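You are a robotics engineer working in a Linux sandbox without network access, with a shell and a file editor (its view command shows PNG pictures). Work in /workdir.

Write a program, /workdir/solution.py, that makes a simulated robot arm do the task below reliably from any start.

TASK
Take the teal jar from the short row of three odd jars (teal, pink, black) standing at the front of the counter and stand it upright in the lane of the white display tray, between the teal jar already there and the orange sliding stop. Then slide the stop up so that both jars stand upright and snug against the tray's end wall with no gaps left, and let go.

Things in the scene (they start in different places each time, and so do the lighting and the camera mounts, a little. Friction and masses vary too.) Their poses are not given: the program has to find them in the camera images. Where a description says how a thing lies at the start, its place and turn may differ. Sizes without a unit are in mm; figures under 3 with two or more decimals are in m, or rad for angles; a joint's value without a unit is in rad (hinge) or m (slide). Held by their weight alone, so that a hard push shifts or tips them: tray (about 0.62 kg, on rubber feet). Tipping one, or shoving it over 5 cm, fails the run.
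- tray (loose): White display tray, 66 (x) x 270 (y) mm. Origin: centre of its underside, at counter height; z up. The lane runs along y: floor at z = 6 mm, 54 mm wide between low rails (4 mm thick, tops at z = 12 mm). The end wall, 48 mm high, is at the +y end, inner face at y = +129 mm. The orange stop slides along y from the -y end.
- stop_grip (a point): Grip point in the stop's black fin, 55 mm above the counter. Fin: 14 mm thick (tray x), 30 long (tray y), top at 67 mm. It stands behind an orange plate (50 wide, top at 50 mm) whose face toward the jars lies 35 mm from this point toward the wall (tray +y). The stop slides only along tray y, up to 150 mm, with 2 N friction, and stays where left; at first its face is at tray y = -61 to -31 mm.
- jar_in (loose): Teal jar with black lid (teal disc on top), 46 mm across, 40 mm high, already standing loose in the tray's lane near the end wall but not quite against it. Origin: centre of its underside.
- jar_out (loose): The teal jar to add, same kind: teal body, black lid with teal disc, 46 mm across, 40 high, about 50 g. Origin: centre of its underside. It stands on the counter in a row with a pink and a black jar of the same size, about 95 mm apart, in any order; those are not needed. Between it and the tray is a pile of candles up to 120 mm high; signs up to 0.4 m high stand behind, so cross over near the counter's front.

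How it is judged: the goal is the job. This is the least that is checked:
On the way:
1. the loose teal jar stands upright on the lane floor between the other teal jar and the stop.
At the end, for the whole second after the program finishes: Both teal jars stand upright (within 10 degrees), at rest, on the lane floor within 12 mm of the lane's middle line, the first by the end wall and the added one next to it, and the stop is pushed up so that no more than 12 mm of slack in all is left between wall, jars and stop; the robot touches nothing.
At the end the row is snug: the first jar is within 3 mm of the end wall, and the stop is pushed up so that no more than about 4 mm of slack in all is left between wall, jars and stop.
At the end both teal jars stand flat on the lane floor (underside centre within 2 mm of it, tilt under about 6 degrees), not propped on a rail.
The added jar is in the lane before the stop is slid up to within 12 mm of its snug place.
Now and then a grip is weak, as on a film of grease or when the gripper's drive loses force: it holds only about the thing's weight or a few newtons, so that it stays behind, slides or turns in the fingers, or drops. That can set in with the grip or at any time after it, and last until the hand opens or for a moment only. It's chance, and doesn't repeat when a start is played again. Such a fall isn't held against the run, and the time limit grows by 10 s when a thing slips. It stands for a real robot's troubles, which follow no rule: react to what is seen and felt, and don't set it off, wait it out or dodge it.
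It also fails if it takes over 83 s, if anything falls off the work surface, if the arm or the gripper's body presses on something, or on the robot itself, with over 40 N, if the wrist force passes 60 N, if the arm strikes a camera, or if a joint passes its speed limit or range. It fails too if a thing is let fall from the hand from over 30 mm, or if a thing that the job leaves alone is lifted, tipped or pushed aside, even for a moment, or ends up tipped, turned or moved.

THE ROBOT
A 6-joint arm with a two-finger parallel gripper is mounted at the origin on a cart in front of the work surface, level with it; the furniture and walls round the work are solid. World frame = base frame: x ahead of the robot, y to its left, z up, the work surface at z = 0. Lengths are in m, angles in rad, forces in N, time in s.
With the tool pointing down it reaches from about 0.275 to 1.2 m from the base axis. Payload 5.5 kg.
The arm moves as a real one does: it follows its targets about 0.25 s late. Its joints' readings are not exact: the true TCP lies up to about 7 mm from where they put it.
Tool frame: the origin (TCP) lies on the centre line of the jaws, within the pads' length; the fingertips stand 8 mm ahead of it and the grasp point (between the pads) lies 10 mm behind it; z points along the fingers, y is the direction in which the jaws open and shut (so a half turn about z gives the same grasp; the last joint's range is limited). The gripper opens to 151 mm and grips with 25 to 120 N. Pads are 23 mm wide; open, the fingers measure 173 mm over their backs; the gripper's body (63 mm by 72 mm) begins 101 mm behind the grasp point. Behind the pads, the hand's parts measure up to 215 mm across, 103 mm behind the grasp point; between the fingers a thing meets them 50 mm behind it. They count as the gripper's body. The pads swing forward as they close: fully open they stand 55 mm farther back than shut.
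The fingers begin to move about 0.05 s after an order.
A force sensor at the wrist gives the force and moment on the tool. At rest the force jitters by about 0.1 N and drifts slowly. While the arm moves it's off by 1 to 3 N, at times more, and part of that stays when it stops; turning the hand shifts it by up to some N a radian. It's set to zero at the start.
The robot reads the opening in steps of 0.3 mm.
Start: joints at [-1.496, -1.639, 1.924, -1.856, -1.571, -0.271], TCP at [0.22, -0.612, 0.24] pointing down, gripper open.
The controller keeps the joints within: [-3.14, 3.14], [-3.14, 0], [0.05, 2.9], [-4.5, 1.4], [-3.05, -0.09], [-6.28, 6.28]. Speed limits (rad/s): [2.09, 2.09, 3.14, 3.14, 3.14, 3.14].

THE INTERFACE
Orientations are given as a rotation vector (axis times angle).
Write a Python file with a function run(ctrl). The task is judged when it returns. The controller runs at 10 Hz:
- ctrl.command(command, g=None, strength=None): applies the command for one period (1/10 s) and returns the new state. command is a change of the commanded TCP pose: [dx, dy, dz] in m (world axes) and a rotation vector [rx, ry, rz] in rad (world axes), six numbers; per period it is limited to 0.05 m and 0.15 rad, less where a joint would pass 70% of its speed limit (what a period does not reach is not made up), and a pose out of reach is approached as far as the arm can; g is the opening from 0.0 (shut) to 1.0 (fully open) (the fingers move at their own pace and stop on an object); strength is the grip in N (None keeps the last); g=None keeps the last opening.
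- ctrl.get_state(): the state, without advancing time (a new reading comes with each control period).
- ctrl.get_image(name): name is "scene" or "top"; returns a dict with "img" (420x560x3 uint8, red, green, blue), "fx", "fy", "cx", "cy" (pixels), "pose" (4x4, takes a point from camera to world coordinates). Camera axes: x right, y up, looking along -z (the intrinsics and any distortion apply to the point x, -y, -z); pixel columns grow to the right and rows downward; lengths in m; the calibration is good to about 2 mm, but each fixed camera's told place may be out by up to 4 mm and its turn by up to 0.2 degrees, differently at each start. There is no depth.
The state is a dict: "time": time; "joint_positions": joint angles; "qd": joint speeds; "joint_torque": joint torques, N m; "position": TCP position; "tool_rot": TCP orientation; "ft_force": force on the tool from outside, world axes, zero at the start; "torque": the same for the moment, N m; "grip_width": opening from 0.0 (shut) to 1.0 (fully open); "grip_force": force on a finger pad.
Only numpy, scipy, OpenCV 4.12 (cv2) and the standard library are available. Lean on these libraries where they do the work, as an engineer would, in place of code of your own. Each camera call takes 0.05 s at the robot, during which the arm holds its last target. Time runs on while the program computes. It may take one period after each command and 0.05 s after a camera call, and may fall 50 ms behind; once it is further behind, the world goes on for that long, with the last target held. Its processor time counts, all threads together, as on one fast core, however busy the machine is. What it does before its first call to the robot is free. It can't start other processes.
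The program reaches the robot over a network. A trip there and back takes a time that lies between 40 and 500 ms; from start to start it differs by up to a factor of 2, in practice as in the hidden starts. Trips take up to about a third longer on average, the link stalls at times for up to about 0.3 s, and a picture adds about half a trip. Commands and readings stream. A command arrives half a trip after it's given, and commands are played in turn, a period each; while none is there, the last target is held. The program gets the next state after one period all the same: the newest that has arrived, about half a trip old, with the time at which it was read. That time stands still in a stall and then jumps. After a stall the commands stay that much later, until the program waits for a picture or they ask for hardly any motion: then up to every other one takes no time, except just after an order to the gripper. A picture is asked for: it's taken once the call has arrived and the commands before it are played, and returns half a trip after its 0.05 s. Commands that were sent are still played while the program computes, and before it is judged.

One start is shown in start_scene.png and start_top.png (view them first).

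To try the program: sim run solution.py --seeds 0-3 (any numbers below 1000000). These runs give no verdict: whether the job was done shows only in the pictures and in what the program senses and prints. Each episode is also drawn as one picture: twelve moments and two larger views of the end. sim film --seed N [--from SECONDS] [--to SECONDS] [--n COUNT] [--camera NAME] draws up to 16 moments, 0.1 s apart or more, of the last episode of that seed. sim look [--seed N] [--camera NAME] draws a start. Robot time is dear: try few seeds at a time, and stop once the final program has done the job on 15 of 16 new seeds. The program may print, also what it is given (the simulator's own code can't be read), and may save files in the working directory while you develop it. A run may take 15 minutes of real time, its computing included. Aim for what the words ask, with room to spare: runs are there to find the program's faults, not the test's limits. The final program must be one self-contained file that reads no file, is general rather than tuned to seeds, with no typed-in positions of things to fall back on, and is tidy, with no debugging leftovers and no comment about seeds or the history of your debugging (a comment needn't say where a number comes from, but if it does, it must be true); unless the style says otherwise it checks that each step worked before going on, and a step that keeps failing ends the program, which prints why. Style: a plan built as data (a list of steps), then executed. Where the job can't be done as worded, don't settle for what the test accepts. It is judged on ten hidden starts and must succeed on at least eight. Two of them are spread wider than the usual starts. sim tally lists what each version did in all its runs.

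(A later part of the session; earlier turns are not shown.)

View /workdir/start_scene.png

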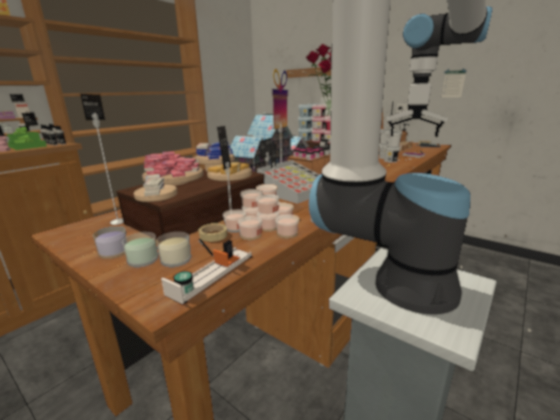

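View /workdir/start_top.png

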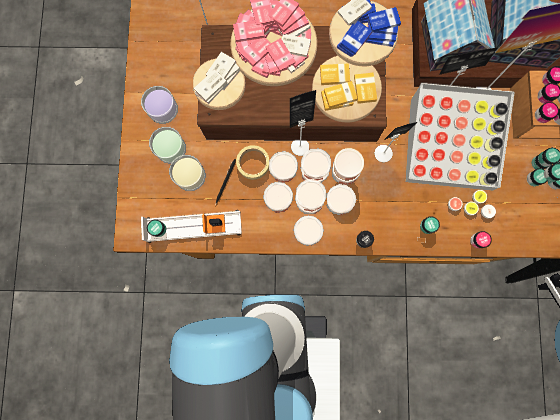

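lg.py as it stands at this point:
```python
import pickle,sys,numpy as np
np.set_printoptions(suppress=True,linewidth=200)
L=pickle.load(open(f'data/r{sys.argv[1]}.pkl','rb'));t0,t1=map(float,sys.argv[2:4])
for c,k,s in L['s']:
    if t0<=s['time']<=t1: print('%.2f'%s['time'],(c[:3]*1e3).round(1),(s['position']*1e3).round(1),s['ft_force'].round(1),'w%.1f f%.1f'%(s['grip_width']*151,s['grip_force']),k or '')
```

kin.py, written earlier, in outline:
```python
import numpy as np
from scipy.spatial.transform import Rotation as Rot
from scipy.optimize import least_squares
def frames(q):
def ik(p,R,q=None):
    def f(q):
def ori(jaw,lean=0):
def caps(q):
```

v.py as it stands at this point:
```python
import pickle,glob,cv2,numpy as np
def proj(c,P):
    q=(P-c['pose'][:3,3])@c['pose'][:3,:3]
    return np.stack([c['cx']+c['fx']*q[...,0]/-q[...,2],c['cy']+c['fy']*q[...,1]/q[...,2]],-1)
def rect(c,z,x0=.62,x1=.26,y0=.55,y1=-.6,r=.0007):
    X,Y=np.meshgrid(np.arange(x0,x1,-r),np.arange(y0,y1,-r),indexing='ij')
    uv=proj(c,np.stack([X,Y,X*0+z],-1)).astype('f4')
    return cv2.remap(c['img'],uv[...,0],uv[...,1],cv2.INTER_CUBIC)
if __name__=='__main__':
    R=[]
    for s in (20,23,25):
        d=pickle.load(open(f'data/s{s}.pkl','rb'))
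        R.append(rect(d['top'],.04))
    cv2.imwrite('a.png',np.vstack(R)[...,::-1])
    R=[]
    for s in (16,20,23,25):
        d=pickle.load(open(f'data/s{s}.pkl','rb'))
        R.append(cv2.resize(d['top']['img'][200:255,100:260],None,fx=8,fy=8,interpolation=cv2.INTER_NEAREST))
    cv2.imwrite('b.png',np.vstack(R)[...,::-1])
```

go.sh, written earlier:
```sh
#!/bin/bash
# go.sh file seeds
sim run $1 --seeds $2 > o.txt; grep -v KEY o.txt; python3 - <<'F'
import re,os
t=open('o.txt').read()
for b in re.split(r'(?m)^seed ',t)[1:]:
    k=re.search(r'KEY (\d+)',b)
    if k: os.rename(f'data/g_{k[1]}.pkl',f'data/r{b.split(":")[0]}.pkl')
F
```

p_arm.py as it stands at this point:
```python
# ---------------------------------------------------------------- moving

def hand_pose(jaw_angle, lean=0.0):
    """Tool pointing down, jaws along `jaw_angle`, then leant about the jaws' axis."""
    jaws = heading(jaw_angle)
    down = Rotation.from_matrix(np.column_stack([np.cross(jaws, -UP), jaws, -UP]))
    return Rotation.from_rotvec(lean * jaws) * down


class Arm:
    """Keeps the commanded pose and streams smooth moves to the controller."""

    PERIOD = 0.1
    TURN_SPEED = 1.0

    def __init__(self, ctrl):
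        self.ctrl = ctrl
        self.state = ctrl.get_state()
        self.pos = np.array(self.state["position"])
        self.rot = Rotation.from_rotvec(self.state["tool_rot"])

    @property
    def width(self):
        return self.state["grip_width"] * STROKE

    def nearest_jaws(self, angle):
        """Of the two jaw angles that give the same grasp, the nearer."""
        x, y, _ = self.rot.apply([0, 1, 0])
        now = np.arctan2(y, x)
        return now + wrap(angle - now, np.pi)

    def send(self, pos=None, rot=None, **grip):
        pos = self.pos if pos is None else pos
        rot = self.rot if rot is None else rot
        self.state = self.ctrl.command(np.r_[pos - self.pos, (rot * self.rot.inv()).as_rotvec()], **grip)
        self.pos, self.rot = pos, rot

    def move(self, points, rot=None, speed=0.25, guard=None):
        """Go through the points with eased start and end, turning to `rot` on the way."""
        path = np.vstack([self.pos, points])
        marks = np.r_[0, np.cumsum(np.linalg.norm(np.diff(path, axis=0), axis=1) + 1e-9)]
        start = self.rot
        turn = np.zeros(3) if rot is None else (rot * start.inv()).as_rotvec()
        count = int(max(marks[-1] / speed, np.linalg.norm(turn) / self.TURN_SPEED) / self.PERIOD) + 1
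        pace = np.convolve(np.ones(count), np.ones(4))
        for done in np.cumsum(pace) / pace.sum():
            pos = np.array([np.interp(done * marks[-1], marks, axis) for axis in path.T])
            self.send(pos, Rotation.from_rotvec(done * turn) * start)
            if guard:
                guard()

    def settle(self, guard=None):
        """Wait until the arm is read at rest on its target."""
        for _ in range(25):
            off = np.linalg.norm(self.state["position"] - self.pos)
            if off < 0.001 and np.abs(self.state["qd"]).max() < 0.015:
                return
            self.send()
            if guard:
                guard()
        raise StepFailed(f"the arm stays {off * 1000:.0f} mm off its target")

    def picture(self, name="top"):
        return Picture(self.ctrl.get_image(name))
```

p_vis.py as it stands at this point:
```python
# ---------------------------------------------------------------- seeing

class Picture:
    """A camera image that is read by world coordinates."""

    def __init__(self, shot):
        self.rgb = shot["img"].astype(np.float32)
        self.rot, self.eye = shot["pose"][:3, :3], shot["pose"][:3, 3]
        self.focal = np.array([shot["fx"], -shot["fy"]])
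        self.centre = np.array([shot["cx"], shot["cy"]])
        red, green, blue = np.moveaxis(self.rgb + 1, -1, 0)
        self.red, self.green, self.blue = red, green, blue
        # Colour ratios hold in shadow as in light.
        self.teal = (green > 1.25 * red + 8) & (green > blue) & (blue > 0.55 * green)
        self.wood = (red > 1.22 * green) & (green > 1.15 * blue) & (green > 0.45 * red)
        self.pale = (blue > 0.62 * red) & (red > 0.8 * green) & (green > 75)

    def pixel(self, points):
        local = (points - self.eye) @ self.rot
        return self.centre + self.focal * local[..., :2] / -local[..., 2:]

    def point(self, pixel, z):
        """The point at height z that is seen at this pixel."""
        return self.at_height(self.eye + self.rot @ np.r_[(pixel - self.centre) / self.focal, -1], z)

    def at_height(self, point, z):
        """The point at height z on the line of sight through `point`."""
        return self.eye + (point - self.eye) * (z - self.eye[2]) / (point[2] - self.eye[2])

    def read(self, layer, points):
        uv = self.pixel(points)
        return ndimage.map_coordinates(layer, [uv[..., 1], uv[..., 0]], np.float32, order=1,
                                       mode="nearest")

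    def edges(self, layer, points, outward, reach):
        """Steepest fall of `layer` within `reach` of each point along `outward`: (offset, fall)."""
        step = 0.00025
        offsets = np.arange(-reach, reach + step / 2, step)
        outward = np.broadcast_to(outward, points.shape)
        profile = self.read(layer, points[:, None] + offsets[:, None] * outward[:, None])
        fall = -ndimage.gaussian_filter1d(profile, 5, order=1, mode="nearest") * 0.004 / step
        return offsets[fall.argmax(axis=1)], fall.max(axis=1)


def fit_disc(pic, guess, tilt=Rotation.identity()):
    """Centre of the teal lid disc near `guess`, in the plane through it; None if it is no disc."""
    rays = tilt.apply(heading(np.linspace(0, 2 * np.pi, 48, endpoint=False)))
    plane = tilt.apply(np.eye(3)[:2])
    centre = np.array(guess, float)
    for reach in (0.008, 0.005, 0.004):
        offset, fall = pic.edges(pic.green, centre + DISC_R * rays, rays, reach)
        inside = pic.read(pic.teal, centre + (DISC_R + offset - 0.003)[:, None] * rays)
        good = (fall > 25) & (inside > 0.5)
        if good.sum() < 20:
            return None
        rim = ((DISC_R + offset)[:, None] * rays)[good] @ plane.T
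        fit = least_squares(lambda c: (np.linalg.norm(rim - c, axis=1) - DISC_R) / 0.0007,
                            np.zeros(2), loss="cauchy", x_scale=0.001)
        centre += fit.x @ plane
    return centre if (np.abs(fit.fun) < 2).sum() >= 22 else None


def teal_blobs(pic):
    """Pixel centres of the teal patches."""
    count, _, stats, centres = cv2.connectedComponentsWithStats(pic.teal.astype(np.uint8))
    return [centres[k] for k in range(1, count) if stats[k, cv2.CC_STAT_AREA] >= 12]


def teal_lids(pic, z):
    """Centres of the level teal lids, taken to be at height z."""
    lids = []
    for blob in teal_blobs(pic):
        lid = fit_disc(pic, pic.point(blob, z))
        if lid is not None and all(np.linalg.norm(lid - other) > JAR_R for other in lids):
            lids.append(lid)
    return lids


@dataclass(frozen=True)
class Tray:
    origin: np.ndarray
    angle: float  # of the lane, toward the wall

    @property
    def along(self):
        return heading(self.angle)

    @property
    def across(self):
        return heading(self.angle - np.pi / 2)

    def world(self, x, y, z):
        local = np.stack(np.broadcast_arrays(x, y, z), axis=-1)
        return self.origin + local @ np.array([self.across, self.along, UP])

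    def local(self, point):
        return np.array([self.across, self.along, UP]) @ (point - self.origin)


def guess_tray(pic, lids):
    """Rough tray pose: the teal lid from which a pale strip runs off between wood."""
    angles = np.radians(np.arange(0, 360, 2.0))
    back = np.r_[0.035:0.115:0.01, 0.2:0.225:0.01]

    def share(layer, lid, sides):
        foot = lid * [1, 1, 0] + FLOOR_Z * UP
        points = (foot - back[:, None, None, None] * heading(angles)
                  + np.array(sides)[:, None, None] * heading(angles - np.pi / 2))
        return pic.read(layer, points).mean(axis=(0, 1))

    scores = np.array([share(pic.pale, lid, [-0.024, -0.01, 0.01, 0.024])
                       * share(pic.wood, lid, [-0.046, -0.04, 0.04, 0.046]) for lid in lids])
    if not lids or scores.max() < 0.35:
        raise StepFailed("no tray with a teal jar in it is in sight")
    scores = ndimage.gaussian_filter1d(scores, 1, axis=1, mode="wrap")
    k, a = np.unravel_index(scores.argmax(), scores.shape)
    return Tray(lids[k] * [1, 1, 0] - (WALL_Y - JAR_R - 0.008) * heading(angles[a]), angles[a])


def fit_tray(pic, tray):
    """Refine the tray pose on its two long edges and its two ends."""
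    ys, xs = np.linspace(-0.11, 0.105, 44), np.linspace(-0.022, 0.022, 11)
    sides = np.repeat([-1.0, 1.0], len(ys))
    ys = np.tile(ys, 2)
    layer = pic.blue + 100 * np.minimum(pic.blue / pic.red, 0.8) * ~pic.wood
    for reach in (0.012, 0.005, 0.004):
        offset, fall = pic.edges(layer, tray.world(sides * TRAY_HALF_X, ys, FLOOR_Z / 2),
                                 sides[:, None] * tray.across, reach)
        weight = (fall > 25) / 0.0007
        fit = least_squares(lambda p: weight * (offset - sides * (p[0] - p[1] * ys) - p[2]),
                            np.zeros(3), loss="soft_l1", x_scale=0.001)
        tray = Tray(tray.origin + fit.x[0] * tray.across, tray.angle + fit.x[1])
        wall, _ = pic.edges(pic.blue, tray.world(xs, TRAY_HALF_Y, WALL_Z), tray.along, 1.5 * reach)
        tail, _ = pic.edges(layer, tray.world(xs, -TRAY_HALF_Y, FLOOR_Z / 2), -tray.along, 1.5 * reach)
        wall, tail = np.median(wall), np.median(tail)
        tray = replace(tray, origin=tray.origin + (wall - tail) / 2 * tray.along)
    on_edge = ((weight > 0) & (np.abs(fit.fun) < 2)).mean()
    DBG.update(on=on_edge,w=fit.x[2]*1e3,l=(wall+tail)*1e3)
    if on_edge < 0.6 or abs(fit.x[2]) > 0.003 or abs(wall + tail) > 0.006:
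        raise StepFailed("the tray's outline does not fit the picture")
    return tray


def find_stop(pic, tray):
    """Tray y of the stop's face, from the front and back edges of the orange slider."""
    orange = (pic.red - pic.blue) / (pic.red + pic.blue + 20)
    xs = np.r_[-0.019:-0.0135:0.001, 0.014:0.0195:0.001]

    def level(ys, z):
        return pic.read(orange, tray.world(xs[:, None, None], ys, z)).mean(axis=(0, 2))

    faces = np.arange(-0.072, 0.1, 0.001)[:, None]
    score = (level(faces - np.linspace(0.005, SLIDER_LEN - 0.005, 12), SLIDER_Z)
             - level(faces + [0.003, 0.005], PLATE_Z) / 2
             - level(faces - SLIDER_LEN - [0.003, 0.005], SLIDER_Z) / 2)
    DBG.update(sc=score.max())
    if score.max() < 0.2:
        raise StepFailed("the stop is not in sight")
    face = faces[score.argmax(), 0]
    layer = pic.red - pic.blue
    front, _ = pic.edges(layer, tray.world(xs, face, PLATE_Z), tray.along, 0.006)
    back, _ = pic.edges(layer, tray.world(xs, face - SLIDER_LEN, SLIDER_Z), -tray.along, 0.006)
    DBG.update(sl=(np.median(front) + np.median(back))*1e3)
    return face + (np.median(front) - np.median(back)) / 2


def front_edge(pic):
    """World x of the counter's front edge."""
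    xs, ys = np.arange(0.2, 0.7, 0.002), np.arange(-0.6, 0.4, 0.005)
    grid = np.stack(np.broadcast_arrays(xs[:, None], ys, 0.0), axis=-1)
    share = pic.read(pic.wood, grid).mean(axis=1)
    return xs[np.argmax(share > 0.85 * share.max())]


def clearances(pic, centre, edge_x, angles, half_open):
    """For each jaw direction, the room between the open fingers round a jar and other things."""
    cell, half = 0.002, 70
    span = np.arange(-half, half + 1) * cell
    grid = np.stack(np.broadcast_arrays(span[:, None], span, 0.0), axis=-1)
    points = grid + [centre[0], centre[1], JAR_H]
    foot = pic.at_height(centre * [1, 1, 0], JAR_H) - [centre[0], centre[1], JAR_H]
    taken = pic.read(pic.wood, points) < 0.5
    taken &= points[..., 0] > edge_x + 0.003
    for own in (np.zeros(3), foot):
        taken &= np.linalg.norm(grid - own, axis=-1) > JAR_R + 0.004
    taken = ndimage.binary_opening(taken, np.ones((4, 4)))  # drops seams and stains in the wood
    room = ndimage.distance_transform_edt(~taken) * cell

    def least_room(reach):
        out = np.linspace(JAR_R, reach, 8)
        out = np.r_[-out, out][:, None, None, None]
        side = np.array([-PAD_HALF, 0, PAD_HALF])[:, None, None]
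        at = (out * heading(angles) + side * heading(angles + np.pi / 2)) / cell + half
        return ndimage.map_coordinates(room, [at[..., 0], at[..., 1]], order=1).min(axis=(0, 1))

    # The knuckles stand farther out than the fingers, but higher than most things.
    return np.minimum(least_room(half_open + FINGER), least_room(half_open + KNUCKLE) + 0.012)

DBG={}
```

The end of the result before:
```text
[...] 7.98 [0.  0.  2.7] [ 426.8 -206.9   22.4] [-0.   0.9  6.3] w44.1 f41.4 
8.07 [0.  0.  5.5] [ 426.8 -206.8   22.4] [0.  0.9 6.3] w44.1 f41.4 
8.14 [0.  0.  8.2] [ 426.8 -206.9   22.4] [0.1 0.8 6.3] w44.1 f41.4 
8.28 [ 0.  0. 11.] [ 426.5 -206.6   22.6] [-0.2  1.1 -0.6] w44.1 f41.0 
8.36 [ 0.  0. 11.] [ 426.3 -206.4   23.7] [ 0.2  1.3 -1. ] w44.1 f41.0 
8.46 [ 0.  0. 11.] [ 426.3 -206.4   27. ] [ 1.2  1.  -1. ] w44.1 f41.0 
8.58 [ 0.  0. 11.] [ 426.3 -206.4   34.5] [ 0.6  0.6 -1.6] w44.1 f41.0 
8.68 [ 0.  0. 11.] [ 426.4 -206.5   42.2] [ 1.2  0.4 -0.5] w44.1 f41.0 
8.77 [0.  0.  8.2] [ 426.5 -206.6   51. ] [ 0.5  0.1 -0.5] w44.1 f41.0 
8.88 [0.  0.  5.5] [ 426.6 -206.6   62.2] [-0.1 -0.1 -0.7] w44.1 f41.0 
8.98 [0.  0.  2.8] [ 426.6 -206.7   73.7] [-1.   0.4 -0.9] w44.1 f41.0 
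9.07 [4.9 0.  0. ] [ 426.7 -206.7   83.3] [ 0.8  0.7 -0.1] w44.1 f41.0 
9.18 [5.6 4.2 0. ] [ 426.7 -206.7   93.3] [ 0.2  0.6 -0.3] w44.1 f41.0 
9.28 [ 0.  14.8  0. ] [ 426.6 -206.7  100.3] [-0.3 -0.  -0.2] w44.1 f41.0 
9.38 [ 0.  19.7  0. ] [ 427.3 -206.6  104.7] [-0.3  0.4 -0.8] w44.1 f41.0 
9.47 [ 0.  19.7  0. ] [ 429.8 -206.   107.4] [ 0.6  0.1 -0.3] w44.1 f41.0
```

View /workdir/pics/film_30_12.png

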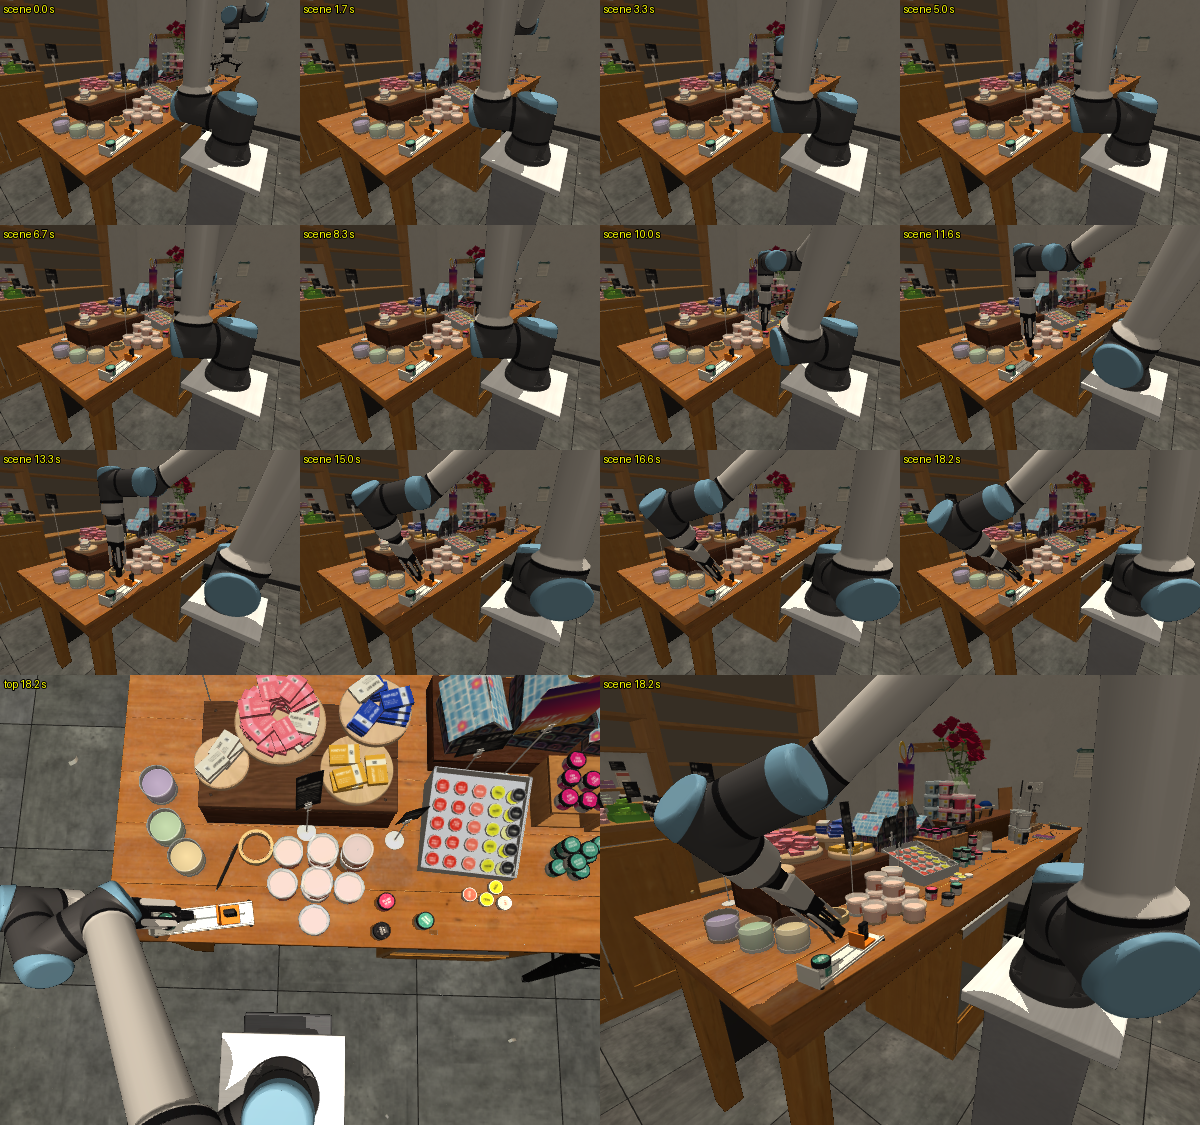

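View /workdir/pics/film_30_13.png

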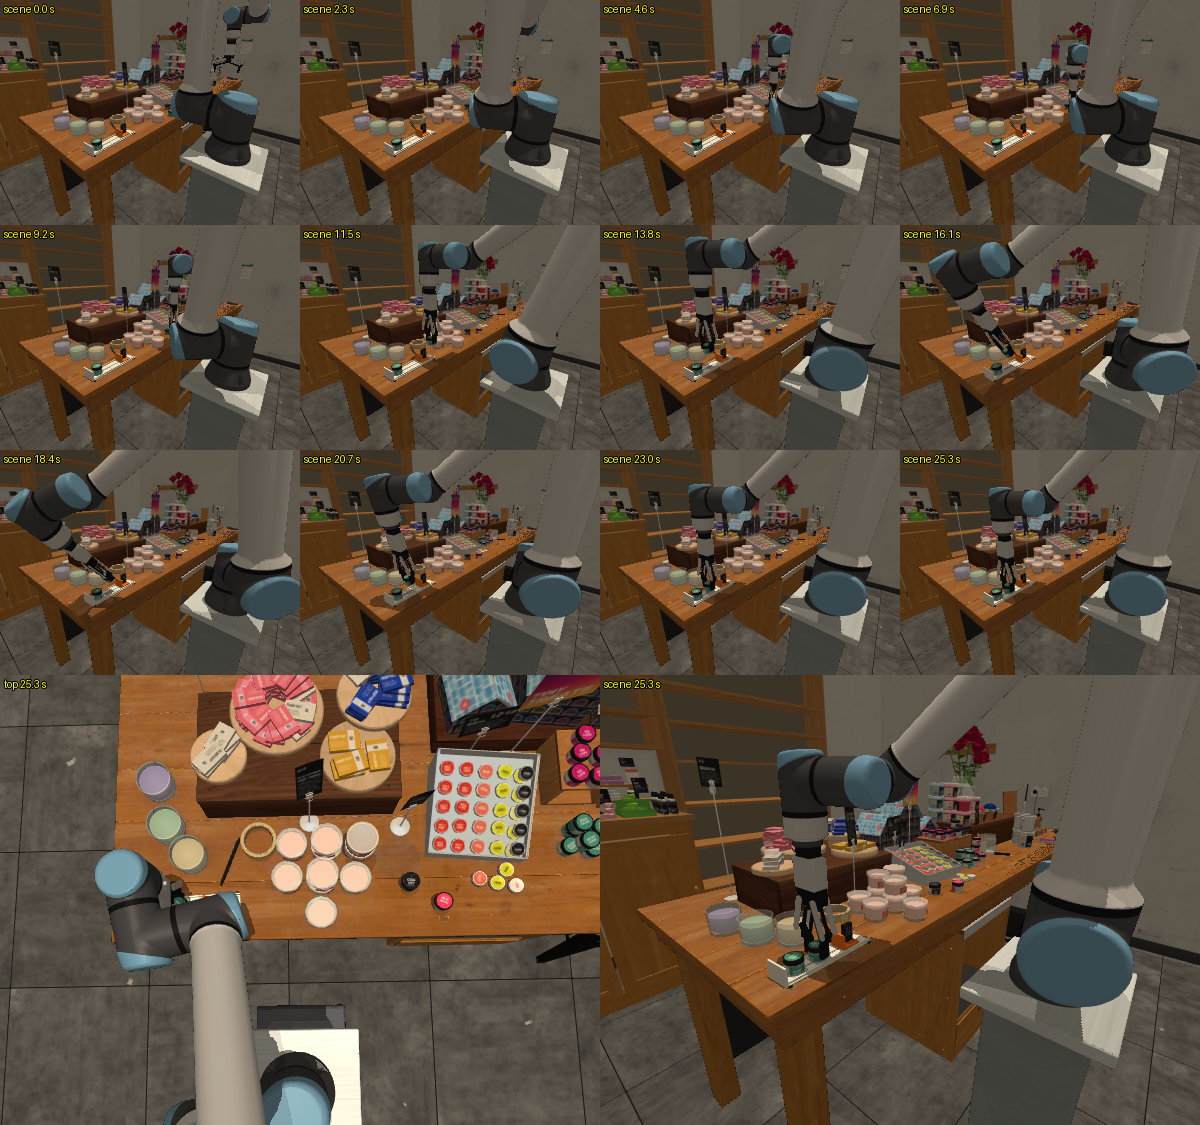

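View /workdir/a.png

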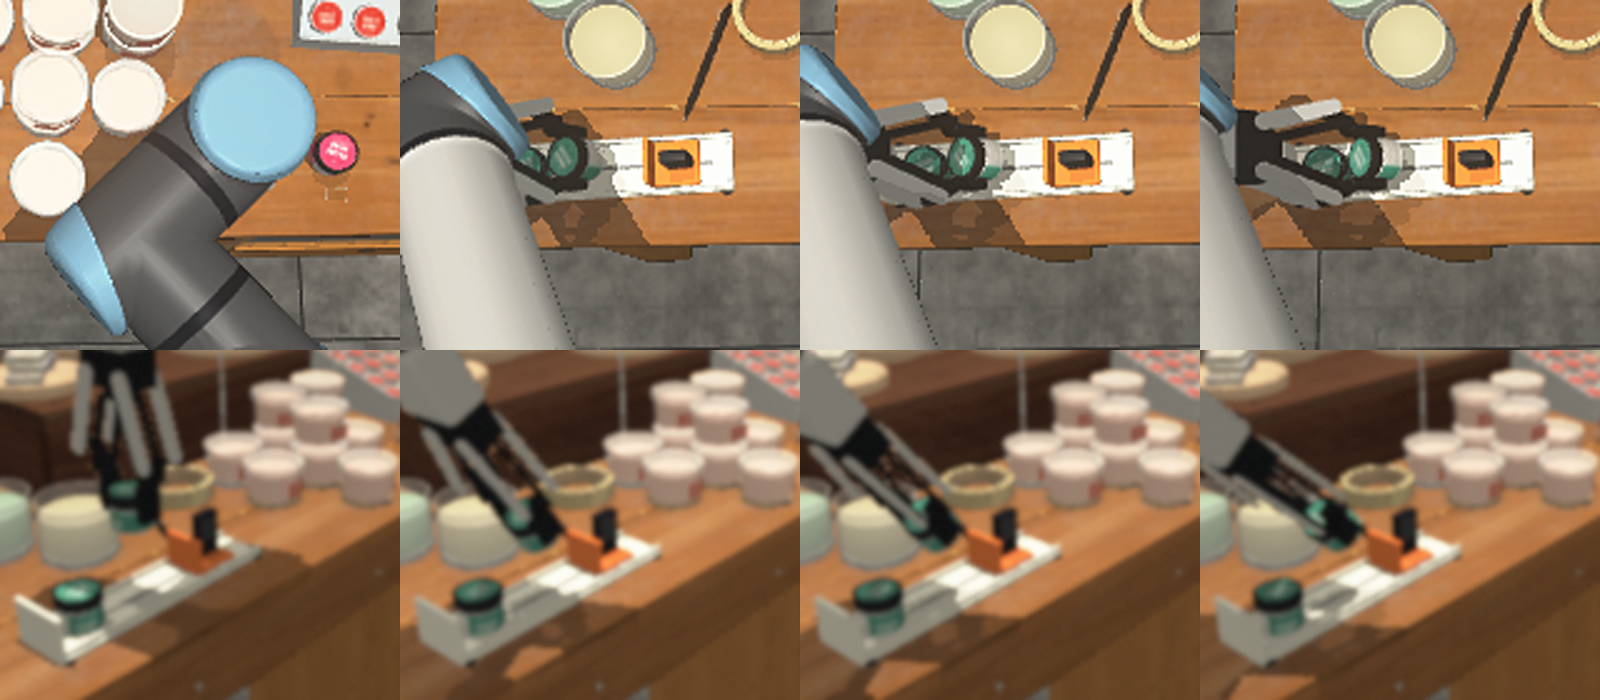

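```bash
cd /workdir; ls data | grep -v '^s'; python3 lg.py 13 22 26
```

```text
r12.pkl
r13.pkl
22.05 [ 0.   0.  -0.7] [468.6 294.3  45.1] [ 0.7  0.4 -0.2] w44.1 f41.0 
22.14 [ 0.   0.  -0.7] [468.6 294.4  45. ] [ 0.7  0.2 -0.2] w44.1 f41.0 
22.25 [ 0.   0.  -0.7] [468.6 294.3  44.8] [ 0.8  0.4 -0.1] w44.1 f41.0 
22.35 [ 0.   0.  -0.7] [468.6 294.4  44.4] [ 0.6  0.3 -0. ] w44.1 f41.0 
22.43 [ 0.   0.  -0.7] [468.6 294.3  44. ] [ 0.5  0.5 -0.2] w44.1 f41.0 
22.54 [ 0.   0.  -0.7] [468.6 294.3  43.2] [ 0.6  0.4 -0.2] w44.1 f41.0 
22.65 [ 0.   0.  -0.7] [468.6 294.4  42.5] [ 0.5 -0.1 -0.5] w44.1 f41.0 
22.74 [ 0.   0.  -0.7] [468.6 294.4  41.9] [ 0.8  0.5 -0.5] w44.1 f41.0 
22.85 [ 0.   0.  -0.7] [468.6 294.3  41.1] [ 0.8  0.6 -0.1] w44.1 f41.0 
22.93 [ 0.   0.  -0.7] [468.6 294.4  40.6] [ 1.   0.5 -0.5] w44.1 f41.0 
23.04 [ 0.   0.  -0.7] [468.6 294.3  39.8] [ 0.7  0.6 -0.5] w44.1 f41.0 
23.07 [ 0.   0.  -0.7] [468.6 294.4  39.6] [ 0.9  0.8 -0.8] w44.1 f41.0 
23.23 [ 0.   0.  -0.7] [468.6 294.4  38.5] [ 0.2  0.4 -0.6] w44.1 f41.0 
23.35 [ 0.   0.  -0.7] [468.6 294.3  37.6] [ 0.7  0.3 -0.8] w44.1 f41.0 
23.43 [ 0.   0.  -0.7] [468.6 294.3  37.2] [ 0.6  0.2 -0.6] w44.1 f41.0 
23.55 [ 0.   0.  -0.7] [468.6 294.4  36.5] [ 0.4  0.5 -0.2] w44.1 f41.0 
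23.62 [ 0.   0.  -0.7] [468.6 294.3  36. ] [ 0.5  0.2 -0.3] w44.1 f41.0 
23.71 [ 0.   0.  -0.7] [468.6 294.3  35.5] [ 0.6  0.1 -0.4] w44.1 f41.0 
23.71 [ 0.   0.  -0.7] [468.6 294.3  35.5] [ 0.6  0.1 -0.4] w44.1 f41.0 
23.94 [ 0.   0.  -0.7] [468.6 294.3  33.9] [-0.1 -0.1 -0.5] w44.1 f41.0 
24.05 [ 0.   0.  -0.7] [468.6 294.3  33.2] [ 0.2  0.1 -0.9] w44.1 f41.0 
24.14 [ 0.   0.  -0.7] [468.6 294.4  32.7] [-0.1  0.2 -0.7] w44.1 f41.0 
24.24 [ 0.   0.  -0.7] [468.6 294.3  32.1] [ 0.   0.3 -0.7] w44.1 f41.0 
24.34 [ 0.   0.  -0.7] [468.6 294.4  31.5] [ 0.6  0.3 -0.8] w44.1 f41.0 
24.45 [ 0.   0.  -0.7] [468.6 294.3  30.8] [ 0.2  0.2 -0.4] w44.1 f41.0 
24.54 [ 0.   0.  -0.7] [468.6 294.3  30.2] [ 0.3  0.  -0.6] w44.1 f41.0 
24.64 [ 0.   0.  -0.7] [468.6 294.4  29.5] [ 0.4  0.  -0.8] w44.1 f41.0 
24.73 [ 0.   0.  -0.7] [468.9 294.4  29.1] [-1.6 -0.7  9.4] w44.1 f41.9 
24.83 [0. 0. 0.] [469.5 294.6  28.9] [-3.9 -0.8 19.9] w44.1 f43.0 
24.93 [0. 0. 0.] [470.  294.7  28.8] [-5.9 -1.1 29.9] w44.1 f44.0 
25.02 [0. 0. 0.] [470.6 294.9  28.7] [-7.6 -1.6 39.4] w44.1 f44.9 
25.15 [0. 0. 0.] [471.3 295.1  28.5] [-10.2  -2.6  52.3] w44.1 f46.1
```

```bash
cd /workdir; cat > k2.py <<'E'
from kin import *
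cam=np.array([.27,-.015,1.37])
for x,y in ((.42,.14),(.42,.2),(.46,.18),(.45,.27),(.49,.36)):
  for yaw in (-15,15):
    print(x,y,yaw,[clear(ik(np.array([x,y,.062]),ori(np.radians(180+yaw),np.radians(l))),np.array([x,y+.01,.08]),cam).min() for l in (30,35,40,45)])
for p in ([.2,.33,.17],[.24,.33,.17],[.18,.36,.17],[.24,.4,.17],[.2,-.4,.17],[.25,-.4,.17],[.25,-.5,.17]):
    q=ik(np.array(p),ori(np.pi),np.array([.5*np.sign(p[1]),-1.8,2.4,-2.1,-1.57,0]))
    print(p,q.round(2),[min(clear(q,np.array([x,y,.02]),cam).min() for y in np.arange(-.5,.5,.05)) for x in (.38,.42)])
import pickle,cv2
from v import proj
d=pickle.load(open('data/s22.pkl','rb'))
o=[]
for n,sl in (('top',np.s_[70:260,250:440]),('scene',np.s_[100:290,190:380])):
    im=cv2.resize(d[n]['img'][sl],None,fx=4,fy=4,interpolation=cv2.INTER_CUBIC)
    for p in ([.44,-.075,.055],[.44,-.075,0],[.535,-.08,.115],[.655,-.29,0],[.655,-.29,.1],[.655,-.29,.2],[.655,-.29,.3]):
        u=(proj(d[n],np.array(p))-[sl[1].start,sl[0].start]+.5)*4;cv2.circle(im,tuple(u.astype(int)),3,(0,255,0),-1)
    o.append(im)
cv2.imwrite('a.png',np.hstack(o)[...,::-1])
E
python3 k2.py
```

View /workdir/a.png

```text
0.42 0.14 -15 [np.float64(-8.0), np.float64(19.0), np.float64(34.0), np.float64(39.0)]
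0.42 0.14 15 [np.float64(7.0), np.float64(6.0), np.float64(16.0), np.float64(31.0)]
0.42 0.2 -15 [np.float64(12.0), np.float64(29.0), np.float64(36.0), np.float64(42.0)]
0.42 0.2 15 [np.float64(-18.0), np.float64(-5.0), np.float64(16.0), np.float64(39.0)]
0.46 0.18 -15 [np.float64(12.0), np.float64(29.0), np.float64(36.0), np.float64(41.0)]
0.46 0.18 15 [np.float64(-13.0), np.float64(-4.0), np.float64(13.0), np.float64(34.0)]
0.45 0.27 -15 [np.float64(16.0), np.float64(31.0), np.float64(39.0), np.float64(44.0)]
0.45 0.27 15 [np.float64(-18.0), np.float64(8.0), np.float64(33.0), np.float64(41.0)]
0.49 0.36 -15 [np.float64(20.0), np.float64(34.0), np.float64(42.0), np.float64(47.0)]
0.49 0.36 15 [np.float64(14.0), np.float64(33.0), np.float64(38.0), np.float64(44.0)]
[0.2, 0.33, 0.17] [ 0.56 -2.14  2.38 -1.81 -1.57  2.13] [np.float64(88.0), np.float64(111.0)]
[0.24, 0.33, 0.17] [ 0.5  -2.09  2.36 -1.84 -1.57  2.07] [np.float64(61.0), np.float64(85.0)]
[0.18, 0.36, 0.17] [ 0.66 -2.1   2.36 -1.83 -1.57  2.23] [np.float64(85.0), np.float64(108.0)]
[0.24, 0.4, 0.17] [ 0.65 -1.95  2.29 -1.91 -1.57  2.22] [np.float64(27.0), np.float64(51.0)]
[0.2, -0.4, 0.17] [-1.51 -1.99  2.31 -1.89 -1.57  0.06] [np.float64(46.0), np.float64(62.0)]
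[0.25, -0.4, 0.17] [-1.39 -1.94  2.28 -1.91 -1.57  0.18] [np.float64(54.0), np.float64(78.0)]
[0.25, -0.5, 0.17] [-1.42 -1.76  2.16 -1.97 -1.57  0.15] [np.float64(27.0), np.float64(44.0)]
```

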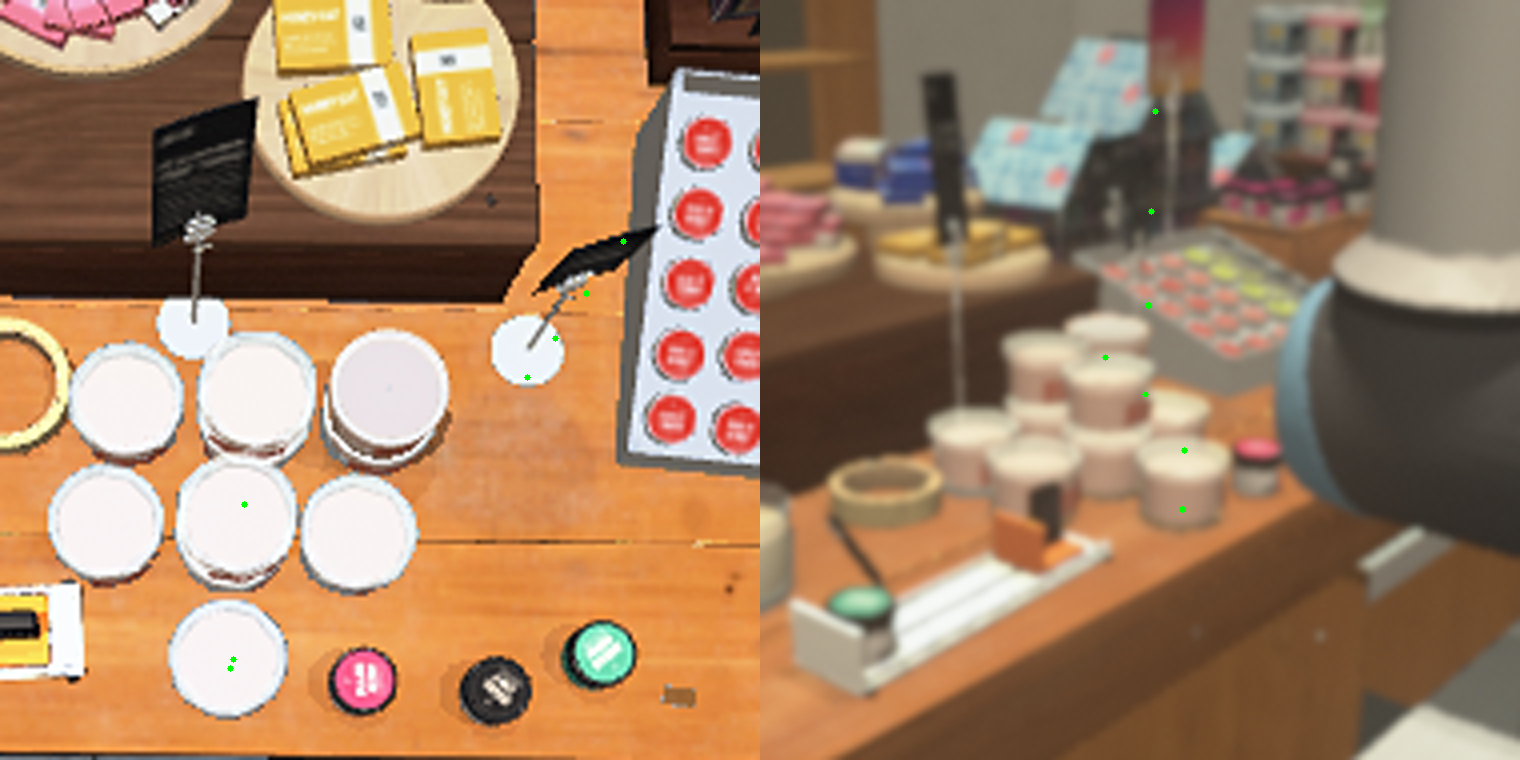

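```bash
cd /workdir; python3 - <<'E'
s=open('p_arm.py').read()
s=s.replace('''    def picture(self''','''    def jaws_to(self, width):
        """Order an opening and wait until the fingers are there."""
        self.send(g=width / STROKE)
        for _ in range(25):
            if abs(self.width - width) < 0.003:
                return
            self.send()
        raise StepFailed("the fingers do not reach their opening")

    def touch_down(self, lowest):
        """Descend until something bears the hand; returns the TCP height there, or None.

        The arm is stiff and its readings come late, so the target is never put more than LEAD
        below the last height read: that bounds the force whatever the delay.
        """
        free = self.state["ft_force"][2]
        for _ in range(150):
            z, force = self.state["position"][2], self.state["ft_force"][2] - free
            if force > self.TOUCH_FORCE:
                self.send(at(self.pos, z))
                return z
            if z < lowest:
                break
            self.send(at(self.pos, z - self.LEAD))
        return None

    def picture(self''').replace('''    TURN_SPEED = 1.0
''','''    TURN_SPEED = 1.0
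    LEAD = 0.0018
    TOUCH_FORCE = 3.5
''')
open('p_arm.py','w').write(s)
s=open('p_head.py').read()
s=s.replace('''def wrap(''','''def at(point, z):
    """The point straight above or below `point` at height z."""
    return np.array([point[0], point[1], z])


def wrap(''')
open('p_head.py','w').write(s)
s=open('p_vis.py').read()
s=s.replace("at = (out *","ij = (out *").replace("[at[..., 0], at[..., 1]]","[ij[..., 0], ij[..., 1]]")
s=s.replace('''    points = grid + [centre[0], centre[1], JAR_H]
    foot = pic.at_height(centre * [1, 1, 0], JAR_H) - [centre[0], centre[1], JAR_H]
''','''    points = grid + centre
    foot = pic.at_height(centre - JAR_H * UP, centre[2]) - centre
''').replace("lid * [1, 1, 0] + FLOOR_Z * UP","at(lid, FLOOR_Z)").replace("lids[k] * [1, 1, 0]","at(lids[k], 0)")
s='\n'.join(l for l in s.split('\n') if 'DBG' not in l)
open('p_vis.py','w').write(s)
E
cat > p_job.py <<'E'

# ---------------------------------------------------------------- the steps

GRIP_Z = 0.022      # TCP above the jar's underside while it is held
CARRY_Z = 0.105     # TCP height that takes the jar over the front candle and the stop's fin
TRAVEL_Z = 0.150    # TCP height that takes the empty hand over all candles
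SIGHT_Z = 0.065
PUSH_Z = 0.040
CROSS_INSET = 0.055  # the hand crosses the counter this far behind its front edge
GRIP_FORCE = 40.0
LOOK_LEFT = np.array([0.22, 0.33, 0.17])   # parked here, the arm hides none of the counter
LOOK_RIGHT = np.array([0.25, -0.40, 0.17])


class Job:
    """What is known so far, shared by the steps."""

    def __init__(self, ctrl):
        self.arm = Arm(ctrl)
        self.pic = None          # latest picture with the arm out of the way
        self.tray = None
        self.edge_x = None
        self.other_teal = None   # pixels of the teal things that are no part of the job
        self.face = None         # tray y of the stop's face
        self.first = None        # lid centre of the jar by the wall
        self.jar = None          # lid centre of the jar to add
        self.side_shift = 0.0    # camera minus arm, across the lane
        self.picked_at = None    # TCP position at the grasp; None when the hand is empty
        self.slid = 0.0          # how far the jar may have slid down in the fingers
        self.placed = False

    def lane_point(self, y, z):
        """The arm's position for a point on the lane's middle line."""
        return self.tray.world(-self.side_shift, y, z)

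    def lane_jaws(self):
        return self.arm.nearest_jaws(self.tray.angle - np.pi / 2)

    def free_spot(self):
        """Tray y midway between the first jar and the stop."""
        return (self.tray.local(self.first)[1] - JAR_R + self.face) / 2

    def route(self, goal, z):
        """Waypoints to above `goal`: up, then along the counter's front if the way is long."""
        here, x = self.arm.pos, self.edge_x + CROSS_INSET
        points = [at(here, z)] if here[2] < z else []
        if abs(goal[1] - here[1]) > 0.2 and here[0] > self.edge_x:
            toward = 0.04 * np.sign(goal[1] - here[1])
            points += [[x, here[1] + toward, z], [x, goal[1] - 2 * toward, z]]
        elif here[1] * goal[1] < 0:
            points.append([x, 0.0, z])
        return points + [at(goal, z)]

    def check_hold(self):
        if self.arm.width < 2 * JAR_R - 0.012:
            self.picked_at = None
            raise StepFailed("the jar slipped out of the fingers")


def park(job):
    """Rise and move the hand out of the top camera's way."""
    arm = job.arm
    goal = LOOK_LEFT if arm.pos[1] > -0.1 else LOOK_RIGHT
    if np.linalg.norm(arm.pos - goal) > 0.01:
        arm.move(at(arm.pos, max(arm.pos[2], 0.10)), speed=0.2)
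        arm.move([at(arm.pos, max(arm.pos[2], TRAVEL_Z)), goal], hand_pose(arm.jaw_angle), speed=0.3)
        for _ in range(2):
            arm.send()


def survey(job):
    """Find the tray, the stop and both teal jars."""
    pic = job.pic = job.arm.picture()
    lids = teal_lids(pic, FLOOR_Z + JAR_H)
    tray = job.tray = fit_tray(pic, job.tray or guess_tray(pic, lids))
    job.face = find_stop(pic, tray)

    def in_tray(lid):
        x, y, _ = tray.local(lid)
        return abs(x) < TRAY_HALF_X and job.face < y < WALL_Y

    inside = sorted(filter(in_tray, lids), key=lambda lid: -tray.local(lid)[1])
    if not inside:
        raise StepFailed("no teal jar stands in the tray")
    job.first = inside[0]
    outside = [pic.at_height(lid, JAR_H) for lid in lids if not in_tray(lid)]
    outside = [lid for lid in outside if stands_alone(pic, lid)]
    if len(inside) > 1:
        job.jar = inside[1]
    elif outside:
        job.jar = min(outside, key=lambda lid: np.linalg.norm(lid - tray.origin))
    else:
        raise StepFailed("the teal jar to add is not seen standing anywhere")
    if job.edge_x is None:
        job.edge_x = front_edge(pic)
    x, y, _ = tray.local(job.jar)
    job.placed &= len(inside) > 1 and abs(x) < LANE_HALF - JAR_R + 0.002
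    print('   survey',tray.origin[:2].round(4),round(np.degrees(tray.angle),1),'face %.1f'%(job.face*1e3),(tray.local(job.first)[:2]*1e3).round(1),(tray.local(job.jar)[:2]*1e3).round(1),job.jar.round(3)) #DBG


def grasp_jar(job):
    """Take the jar from above, with the jaws turned to where there is most room."""
    arm, half_open = job.arm, 0.040
    if job.jar[2] > JAR_H:
        jaws = job.lane_jaws()
    else:
        angles = arm.jaw_angle + np.radians(np.arange(-90, 90, 5.0))
        room = clearances(job.pic, job.jar, job.edge_x, angles, half_open)
        best = np.argmax(np.minimum(room, 0.035) - 0.001 * np.abs(angles - arm.jaw_angle))
        jaws = angles[best]
        half_open -= np.clip((half_open - JAR_R - room[best]) / 2, 0, 0.008)
    goal = job.jar + (GRIP_Z - JAR_H) * UP - job.side_shift * job.tray.across
    arm.send(g=2 * half_open / STROKE, strength=GRIP_FORCE)
    arm.move(job.route(goal, TRAVEL_Z), hand_pose(jaws), speed=0.3)
    arm.move(goal + 0.04 * UP, speed=0.2)
    arm.move(goal, speed=0.08)
    arm.settle()
    for _ in range(3):
        for width in np.r_[2 * half_open:2 * JAR_R + 0.005:-0.007, 0.050:0.040:-0.0025, 0.0]:
            arm.send(g=width / STROKE)
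        for _ in range(10):
            if arm.state["grip_force"] > 0.7 * GRIP_FORCE or arm.width < JAR_R:
                break
            arm.send()
        if abs(arm.width - 2 * JAR_R) > 0.006:
            raise StepFailed("the fingers did not close on the jar")
        if arm.state["grip_force"] > 0.5 * GRIP_FORCE:
            job.picked_at, job.slid = goal, 0.0
            return
        print("the grip is weak: opening and gripping again")
        half_open = JAR_R + 0.007
        arm.jaws_to(2 * half_open)
    raise StepFailed("the grip stays weak")


def carry_jar(job):
    """Lift the jar and bring it over the free part of the lane."""
    arm = job.arm
    arm.move(at(arm.pos, CARRY_Z), speed=0.12, guard=job.check_hold)
    goal = job.lane_point(job.free_spot(), CARRY_Z)
    arm.move(job.route(goal, CARRY_Z), hand_pose(job.lane_jaws()), speed=0.22, guard=job.check_hold)


def sight_jar(job):
    """Lean the hand toward the wall so that the camera sees the lid, and measure where it is."""
    arm, tray, jaws = job.arm, job.tray, job.lane_jaws()
    for lean in np.radians([39, 47]):
        tilt = Rotation.from_rotvec(-lean * tray.across)
        arm.move(at(arm.pos, SIGHT_Z), tilt * hand_pose(jaws), guard=job.check_hold)
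        arm.settle(job.check_hold)
        pic = arm.picture()
        expected = arm.state["position"] + tilt.apply((JAR_H - GRIP_Z) * UP)
        lid = held_lid(pic, expected, tilt)
        if lid is not None:
            job.side_shift, ahead, _ = tray.local(lid) - tray.local(expected)
            job.slid = max(-ahead, 0.0)
            print('   sight',round(np.degrees(lean)),((tray.local(lid) - tray.local(expected))*1e3).round(1)) #DBG
            return
    raise StepFailed("the lid of the held jar is not seen")


def lower_and_release(job, rest):
    """Lower the jar by touch to about TCP position `rest`; returns how much earlier it touched."""
    arm = job.arm
    arm.move(rest + (0.008 + job.slid) * UP, speed=0.08, guard=job.check_hold)
    arm.settle(job.check_hold)
    z = arm.touch_down(rest[2] - 0.005)
    job.check_hold()
    job.picked_at = None
    arm.jaws_to(2 * JAR_R + 0.018)
    print('   touch',z and round((z-rest[2])*1e3,1)) #DBG
    return 0.0 if z is None else z - rest[2]


def set_jar_down(job):
    """Stand the jar on the lane floor and let go."""
    rest = job.lane_point(job.free_spot(), FLOOR_Z + GRIP_Z)
    job.arm.move(rest + 0.03 * UP, hand_pose(job.lane_jaws()), guard=job.check_hold)
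    early = lower_and_release(job, rest)
    if early > (RAIL_Z - FLOOR_Z) - 0.002:
        raise StepFailed(f"the jar touched {early * 1000:.0f} mm early and may rest on a rail")
    job.placed = True


def check_jar(job):
    park(job)
    survey(job)
    if not job.placed:
        raise StepFailed("the jar does not stand between the rails")


def push_stop(job):
    """Straddle the fin and push on the back of the plate until the row is felt to be solid."""
    arm, along = job.arm, job.tray.along
    start = job.lane_point(job.face - FIN_BEHIND, PUSH_Z)
    snug = job.lane_point(SNUG_Y - PLATE_THICK - PAD_HALF, PUSH_Z)
    arm.send(g=0.032 / STROKE)
    arm.move([at(start, 0.12), at(start, 0.09)], hand_pose(job.lane_jaws()), speed=0.3)
    arm.move(start, speed=0.08)
    arm.settle()
    free = arm.state["ft_force"]
    if (snug - arm.pos) @ along > 0.009:
        arm.move(snug - 0.009 * along, speed=0.05)
    while (arm.pos - snug) @ along < 0.009:
        if (free - arm.state["ft_force"]) @ along > 5.5 and (snug - arm.state["position"]) @ along < 0.011:
            break
        arm.send(arm.pos + 0.0004 * along)
    print('   push end %.1f read %.1f'%((arm.pos-snug)@along*1e3,(arm.state['position']-snug)@along*1e3),((free - arm.state["ft_force"]) @ along).round(1)) #DBG
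    arm.move(arm.pos - 0.008 * along, speed=0.05)


def check_row(job):
    check_jar(job)
    slack = SNUG_Y - job.face
    gap = WALL_Y - JAR_R - job.tray.local(job.first)[1]
    if slack > 0.0025 or gap > 0.0025:
        raise StepFailed(f"{slack * 1000:.1f} mm of slack is left, {gap * 1000:.1f} mm at the wall")


def recover(job):
    """After a failed step: put down what is held, open the hand and clear the view."""
    arm = job.arm
    if job.picked_at is not None:
        try:
            arm.move(at(arm.pos, CARRY_Z), hand_pose(arm.jaw_angle), guard=job.check_hold)
            arm.move(job.route(job.picked_at, CARRY_Z), guard=job.check_hold)
            lower_and_release(job, job.picked_at)
        except StepFailed as why:
            print(f"while putting the jar back: {why}")
    if job.edge_x is not None:
        if arm.width > JAR_R:
            arm.jaws_to(max(arm.width, 2 * JAR_R + 0.018))
        park(job)


# ---------------------------------------------------------------- the plan

Step = namedtuple("Step", "name action needed")


def always(job):
    return True


def jar_not_placed(job):
    return not job.placed


PLAN = [
    Step("survey the counter", survey, always),
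    Step("grasp the jar", grasp_jar, jar_not_placed),
    Step("carry it to the tray", carry_jar, jar_not_placed),
    Step("sight it above the lane", sight_jar, jar_not_placed),
    Step("set it down", set_jar_down, jar_not_placed),
    Step("check that it stands in the lane", check_jar, always),
    Step("push the stop up", push_stop, always),
    Step("check that the row is snug", check_row, always),
]
TRIES = 4


def run(ctrl):
    """Execute PLAN. A failed step starts it over from a new survey, skipping what is done."""
    job = Job(ctrl)
    failures = dict.fromkeys(PLAN, 0)
    while True:
        try:
            for step in PLAN:
                if step.needed(job):
                    print(f"{job.arm.state['time']:5.1f} s  {step.name}")
                    step.action(job)
            print("done")
            return
        except StepFailed as why:
            print(f"'{step.name}' failed: {why}")
            failures[step] += 1
            recover(job)
            if failures[step] == TRIES:
                print(f"giving up: '{step.name}' failed {TRIES} times")
                return
E
python3 - <<'E'
s=open('p_arm.py').read()
s=s.replace('''    def nearest_jaws(self, angle):
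        """Of the two jaw angles that give the same grasp, the nearer."""
        x, y, _ = self.rot.apply([0, 1, 0])
        now = np.arctan2(y, x)
        return now + wrap(angle - now, np.pi)
''','''    @property
    def jaw_angle(self):
        x, y, _ = self.rot.apply([0, 1, 0])
        return np.arctan2(y, x)

    def nearest_jaws(self, angle):
        """Of the two jaw angles that give the same grasp, the nearer."""
        return self.jaw_angle + wrap(angle - self.jaw_angle, np.pi)
''')
s=s.replace('''def hand_pose(jaw_angle, lean=0.0):
    """Tool pointing down, jaws along `jaw_angle`, then leant about the jaws' axis."""
    jaws = heading(jaw_angle)
    down = Rotation.from_matrix(np.column_stack([np.cross(jaws, -UP), jaws, -UP]))
    return Rotation.from_rotvec(lean * jaws) * down
''','''def hand_pose(jaw_angle):
    """Tool pointing down, jaws opening along `jaw_angle`."""
    jaws = heading(jaw_angle)
    return Rotation.from_matrix(np.column_stack([np.cross(jaws, -UP), jaws, -UP]))
''')
open('p_arm.py','w').write(s)
s=open('p_vis.py').read()
s=s.replace('''@dataclass(frozen=True)
class Tray''','''def stands_alone(pic, lid):
    """No other teal round this lid, as there is in the packed displays."""
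    ring = np.linspace(0.038, 0.06, 6)[:, None, None] * heading(np.linspace(0, 2 * np.pi, 60))
    return pic.read(pic.teal, lid + ring).mean() < 0.03


def held_lid(pic, expected, tilt):
    """Centre of the tilted lid that is nearest to where it is expected, or None."""
    plane = tilt.apply(np.eye(3)[:2])
    rays = tilt.apply(heading(np.linspace(0, 2 * np.pi, 32, endpoint=False)))
    shifts = np.mgrid[-0.016:0.0161:0.002, -0.026:0.0261:0.002].reshape(2, -1).T
    centres = expected + shifts @ np.array([heading(0.0), heading(np.pi / 2)]) @ plane.T @ plane
    rim = centres[:, None] + (DISC_R - 0.004) * rays
    outside = centres[:, None] + (DISC_R + 0.003) * rays
    score = (pic.read(pic.teal, rim) - pic.read(pic.teal, outside)).mean(axis=1)
    return fit_disc(pic, centres[score.argmax()], tilt)


@dataclass(frozen=True)
class Tray''')
s=s.replace("expected + shifts @ np.array([heading(0.0), heading(np.pi / 2)]) @ plane.T @ plane","expected + shifts @ plane")
open('p_vis.py','w').write(s)
E
cat > mk.sh <<'E'
cat p_head.py p_vis.py p_arm.py p_job.py > full.py; grep -v '#DBG' full.py > solution.py; cat full.py p_log.py > dev.py
E
sh mk.sh; ./go.sh dev.py 12-15
```

```text
seed 12: ran (33.59 s)
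  peaks (forces smoothed over 0.04 s; joint_speed as a share of its limit): {'wrist_N': 17.21, 'joint_speed': 0.3}
  printed:
      0.0 s  survey the counter
       survey [0.4443 0.2275] 98.3 face -43.7 [-1.1 89. ] [ -71.7 -583.2] [ 0.457 -0.36   0.04 ]
      0.0 s  grasp the jar
      5.3 s  carry it to the tray
      9.4 s  sight it above the lane
       sight 39 [-1.5 -1.6  1.3]
     11.2 s  set it down
       touch 0.4
     16.8 s  check that it stands in the lane
       survey [0.4443 0.2273] 98.3 face -43.5 [-1.1 89.2] [-0.7  6.7] [0.443 0.234 0.046]
     19.0 s  push the stop up
       push end 9.4 read 7.6 3.3
     29.7 s  check that the row is snug
       survey [0.4428 0.2395] 98.3 face 36.8 [ -1.3 106.2] [-0.6 60.7] [0.433 0.3   0.046]
    done
seed 13: ran (34.28 s)
  peaks (forces smoothed over 0.04 s; joint_speed as a share of its limit): {'wrist_N': 15.71, 'joint_speed': 0.26}
  printed:
      0.0 s  survey the counter
       survey [0.4689 0.2743] 92.2 face -43.1 [ 1.5 87.7] [ -61.  -478.8] [ 0.426 -0.206  0.04 ]
      0.0 s  grasp the jar
      5.6 s  carry it to the tray
      9.2 s  sight it above the lane
       sight 39 [-0.3 -1.1  0.9]
     11.1 s  set it down
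       touch 1.1
     17.1 s  check that it stands in the lane
       survey [0.4689 0.2743] 92.2 face -43.1 [ 1.5 87.8] [-0.4  7.7] [0.468 0.282 0.046]
     19.4 s  push the stop up
       push end 9.4 read 6.8 4.9
     30.2 s  check that the row is snug
       survey [0.4687 0.2841] 92.2 face 37.1 [  1.8 106.3] [-0.7 60.6] [0.466 0.345 0.046]
    done
seed 14: ran (34.93 s)
  peaks (forces smoothed over 0.04 s; joint_speed as a share of its limit): {'wrist_N': 15.48, 'joint_speed': 0.3}
  printed:
      0.0 s  survey the counter
       survey [0.46  0.244] 101.5 face -37.1 [ 1.3 92.6] [ -73.4 -641.5] [ 0.516 -0.399  0.04 ]
      0.0 s  grasp the jar
      5.5 s  carry it to the tray
     10.1 s  sight it above the lane
       sight 39 [-3.   1.6 -1.3]
     12.0 s  set it down
       touch 0.2
     17.9 s  check that it stands in the lane
       survey [0.46   0.2439] 101.5 face -37.1 [ 1.2 92.7] [-1.7 13.1] [0.456 0.256 0.046]
     20.1 s  push the stop up
       push end 9.4 read 7.3 2.9
     30.9 s  check that the row is snug
       survey [0.4569 0.2591] 101.8 face 37.3 [  1.5 105.9] [-1.8 60.4] [0.443 0.318 0.046]
    done
seed 15: ran (31.01 s)
  peaks (forces smoothed over 0.04 s; joint_speed as a share of its limit): {'wrist_N': 16.37, 'joint_speed': 0.28}
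  printed:
      0.0 s  survey the counter
       survey [0.4537 0.3137] 79.7 face -34.1 [ 0.2 88.1] [  63. -490.] [ 0.428 -0.18   0.04 ]
      0.0 s  grasp the jar
      5.7 s  carry it to the tray
      9.4 s  sight it above the lane
       sight 39 [-3.8 -0.6  0.5]
     11.4 s  set it down
       touch 1.2
     16.9 s  check that it stands in the lane
       survey [0.4536 0.3138] 79.6 face -34.1 [ 0.2 88. ] [-0.7 11.6] [0.455 0.325 0.046]
     19.1 s  push the stop up
       push end -0.2 read -2.3 5.7
     27.1 s  check that the row is snug
       survey [0.454  0.3151] 79.7 face 37.0 [  0.5 106.3] [-0.9 60.8] [0.464 0.375 0.046]
    done
seed 12 drawn, picture: /workdir/pics/film_34_12.png
seed 13 drawn, picture: /workdir/pics/film_34_13.png
seed 14 drawn, picture: /workdir/pics/film_34_14.png
seed 15 drawn, picture: /workdir/pics/film_34_15.png
4 run
```

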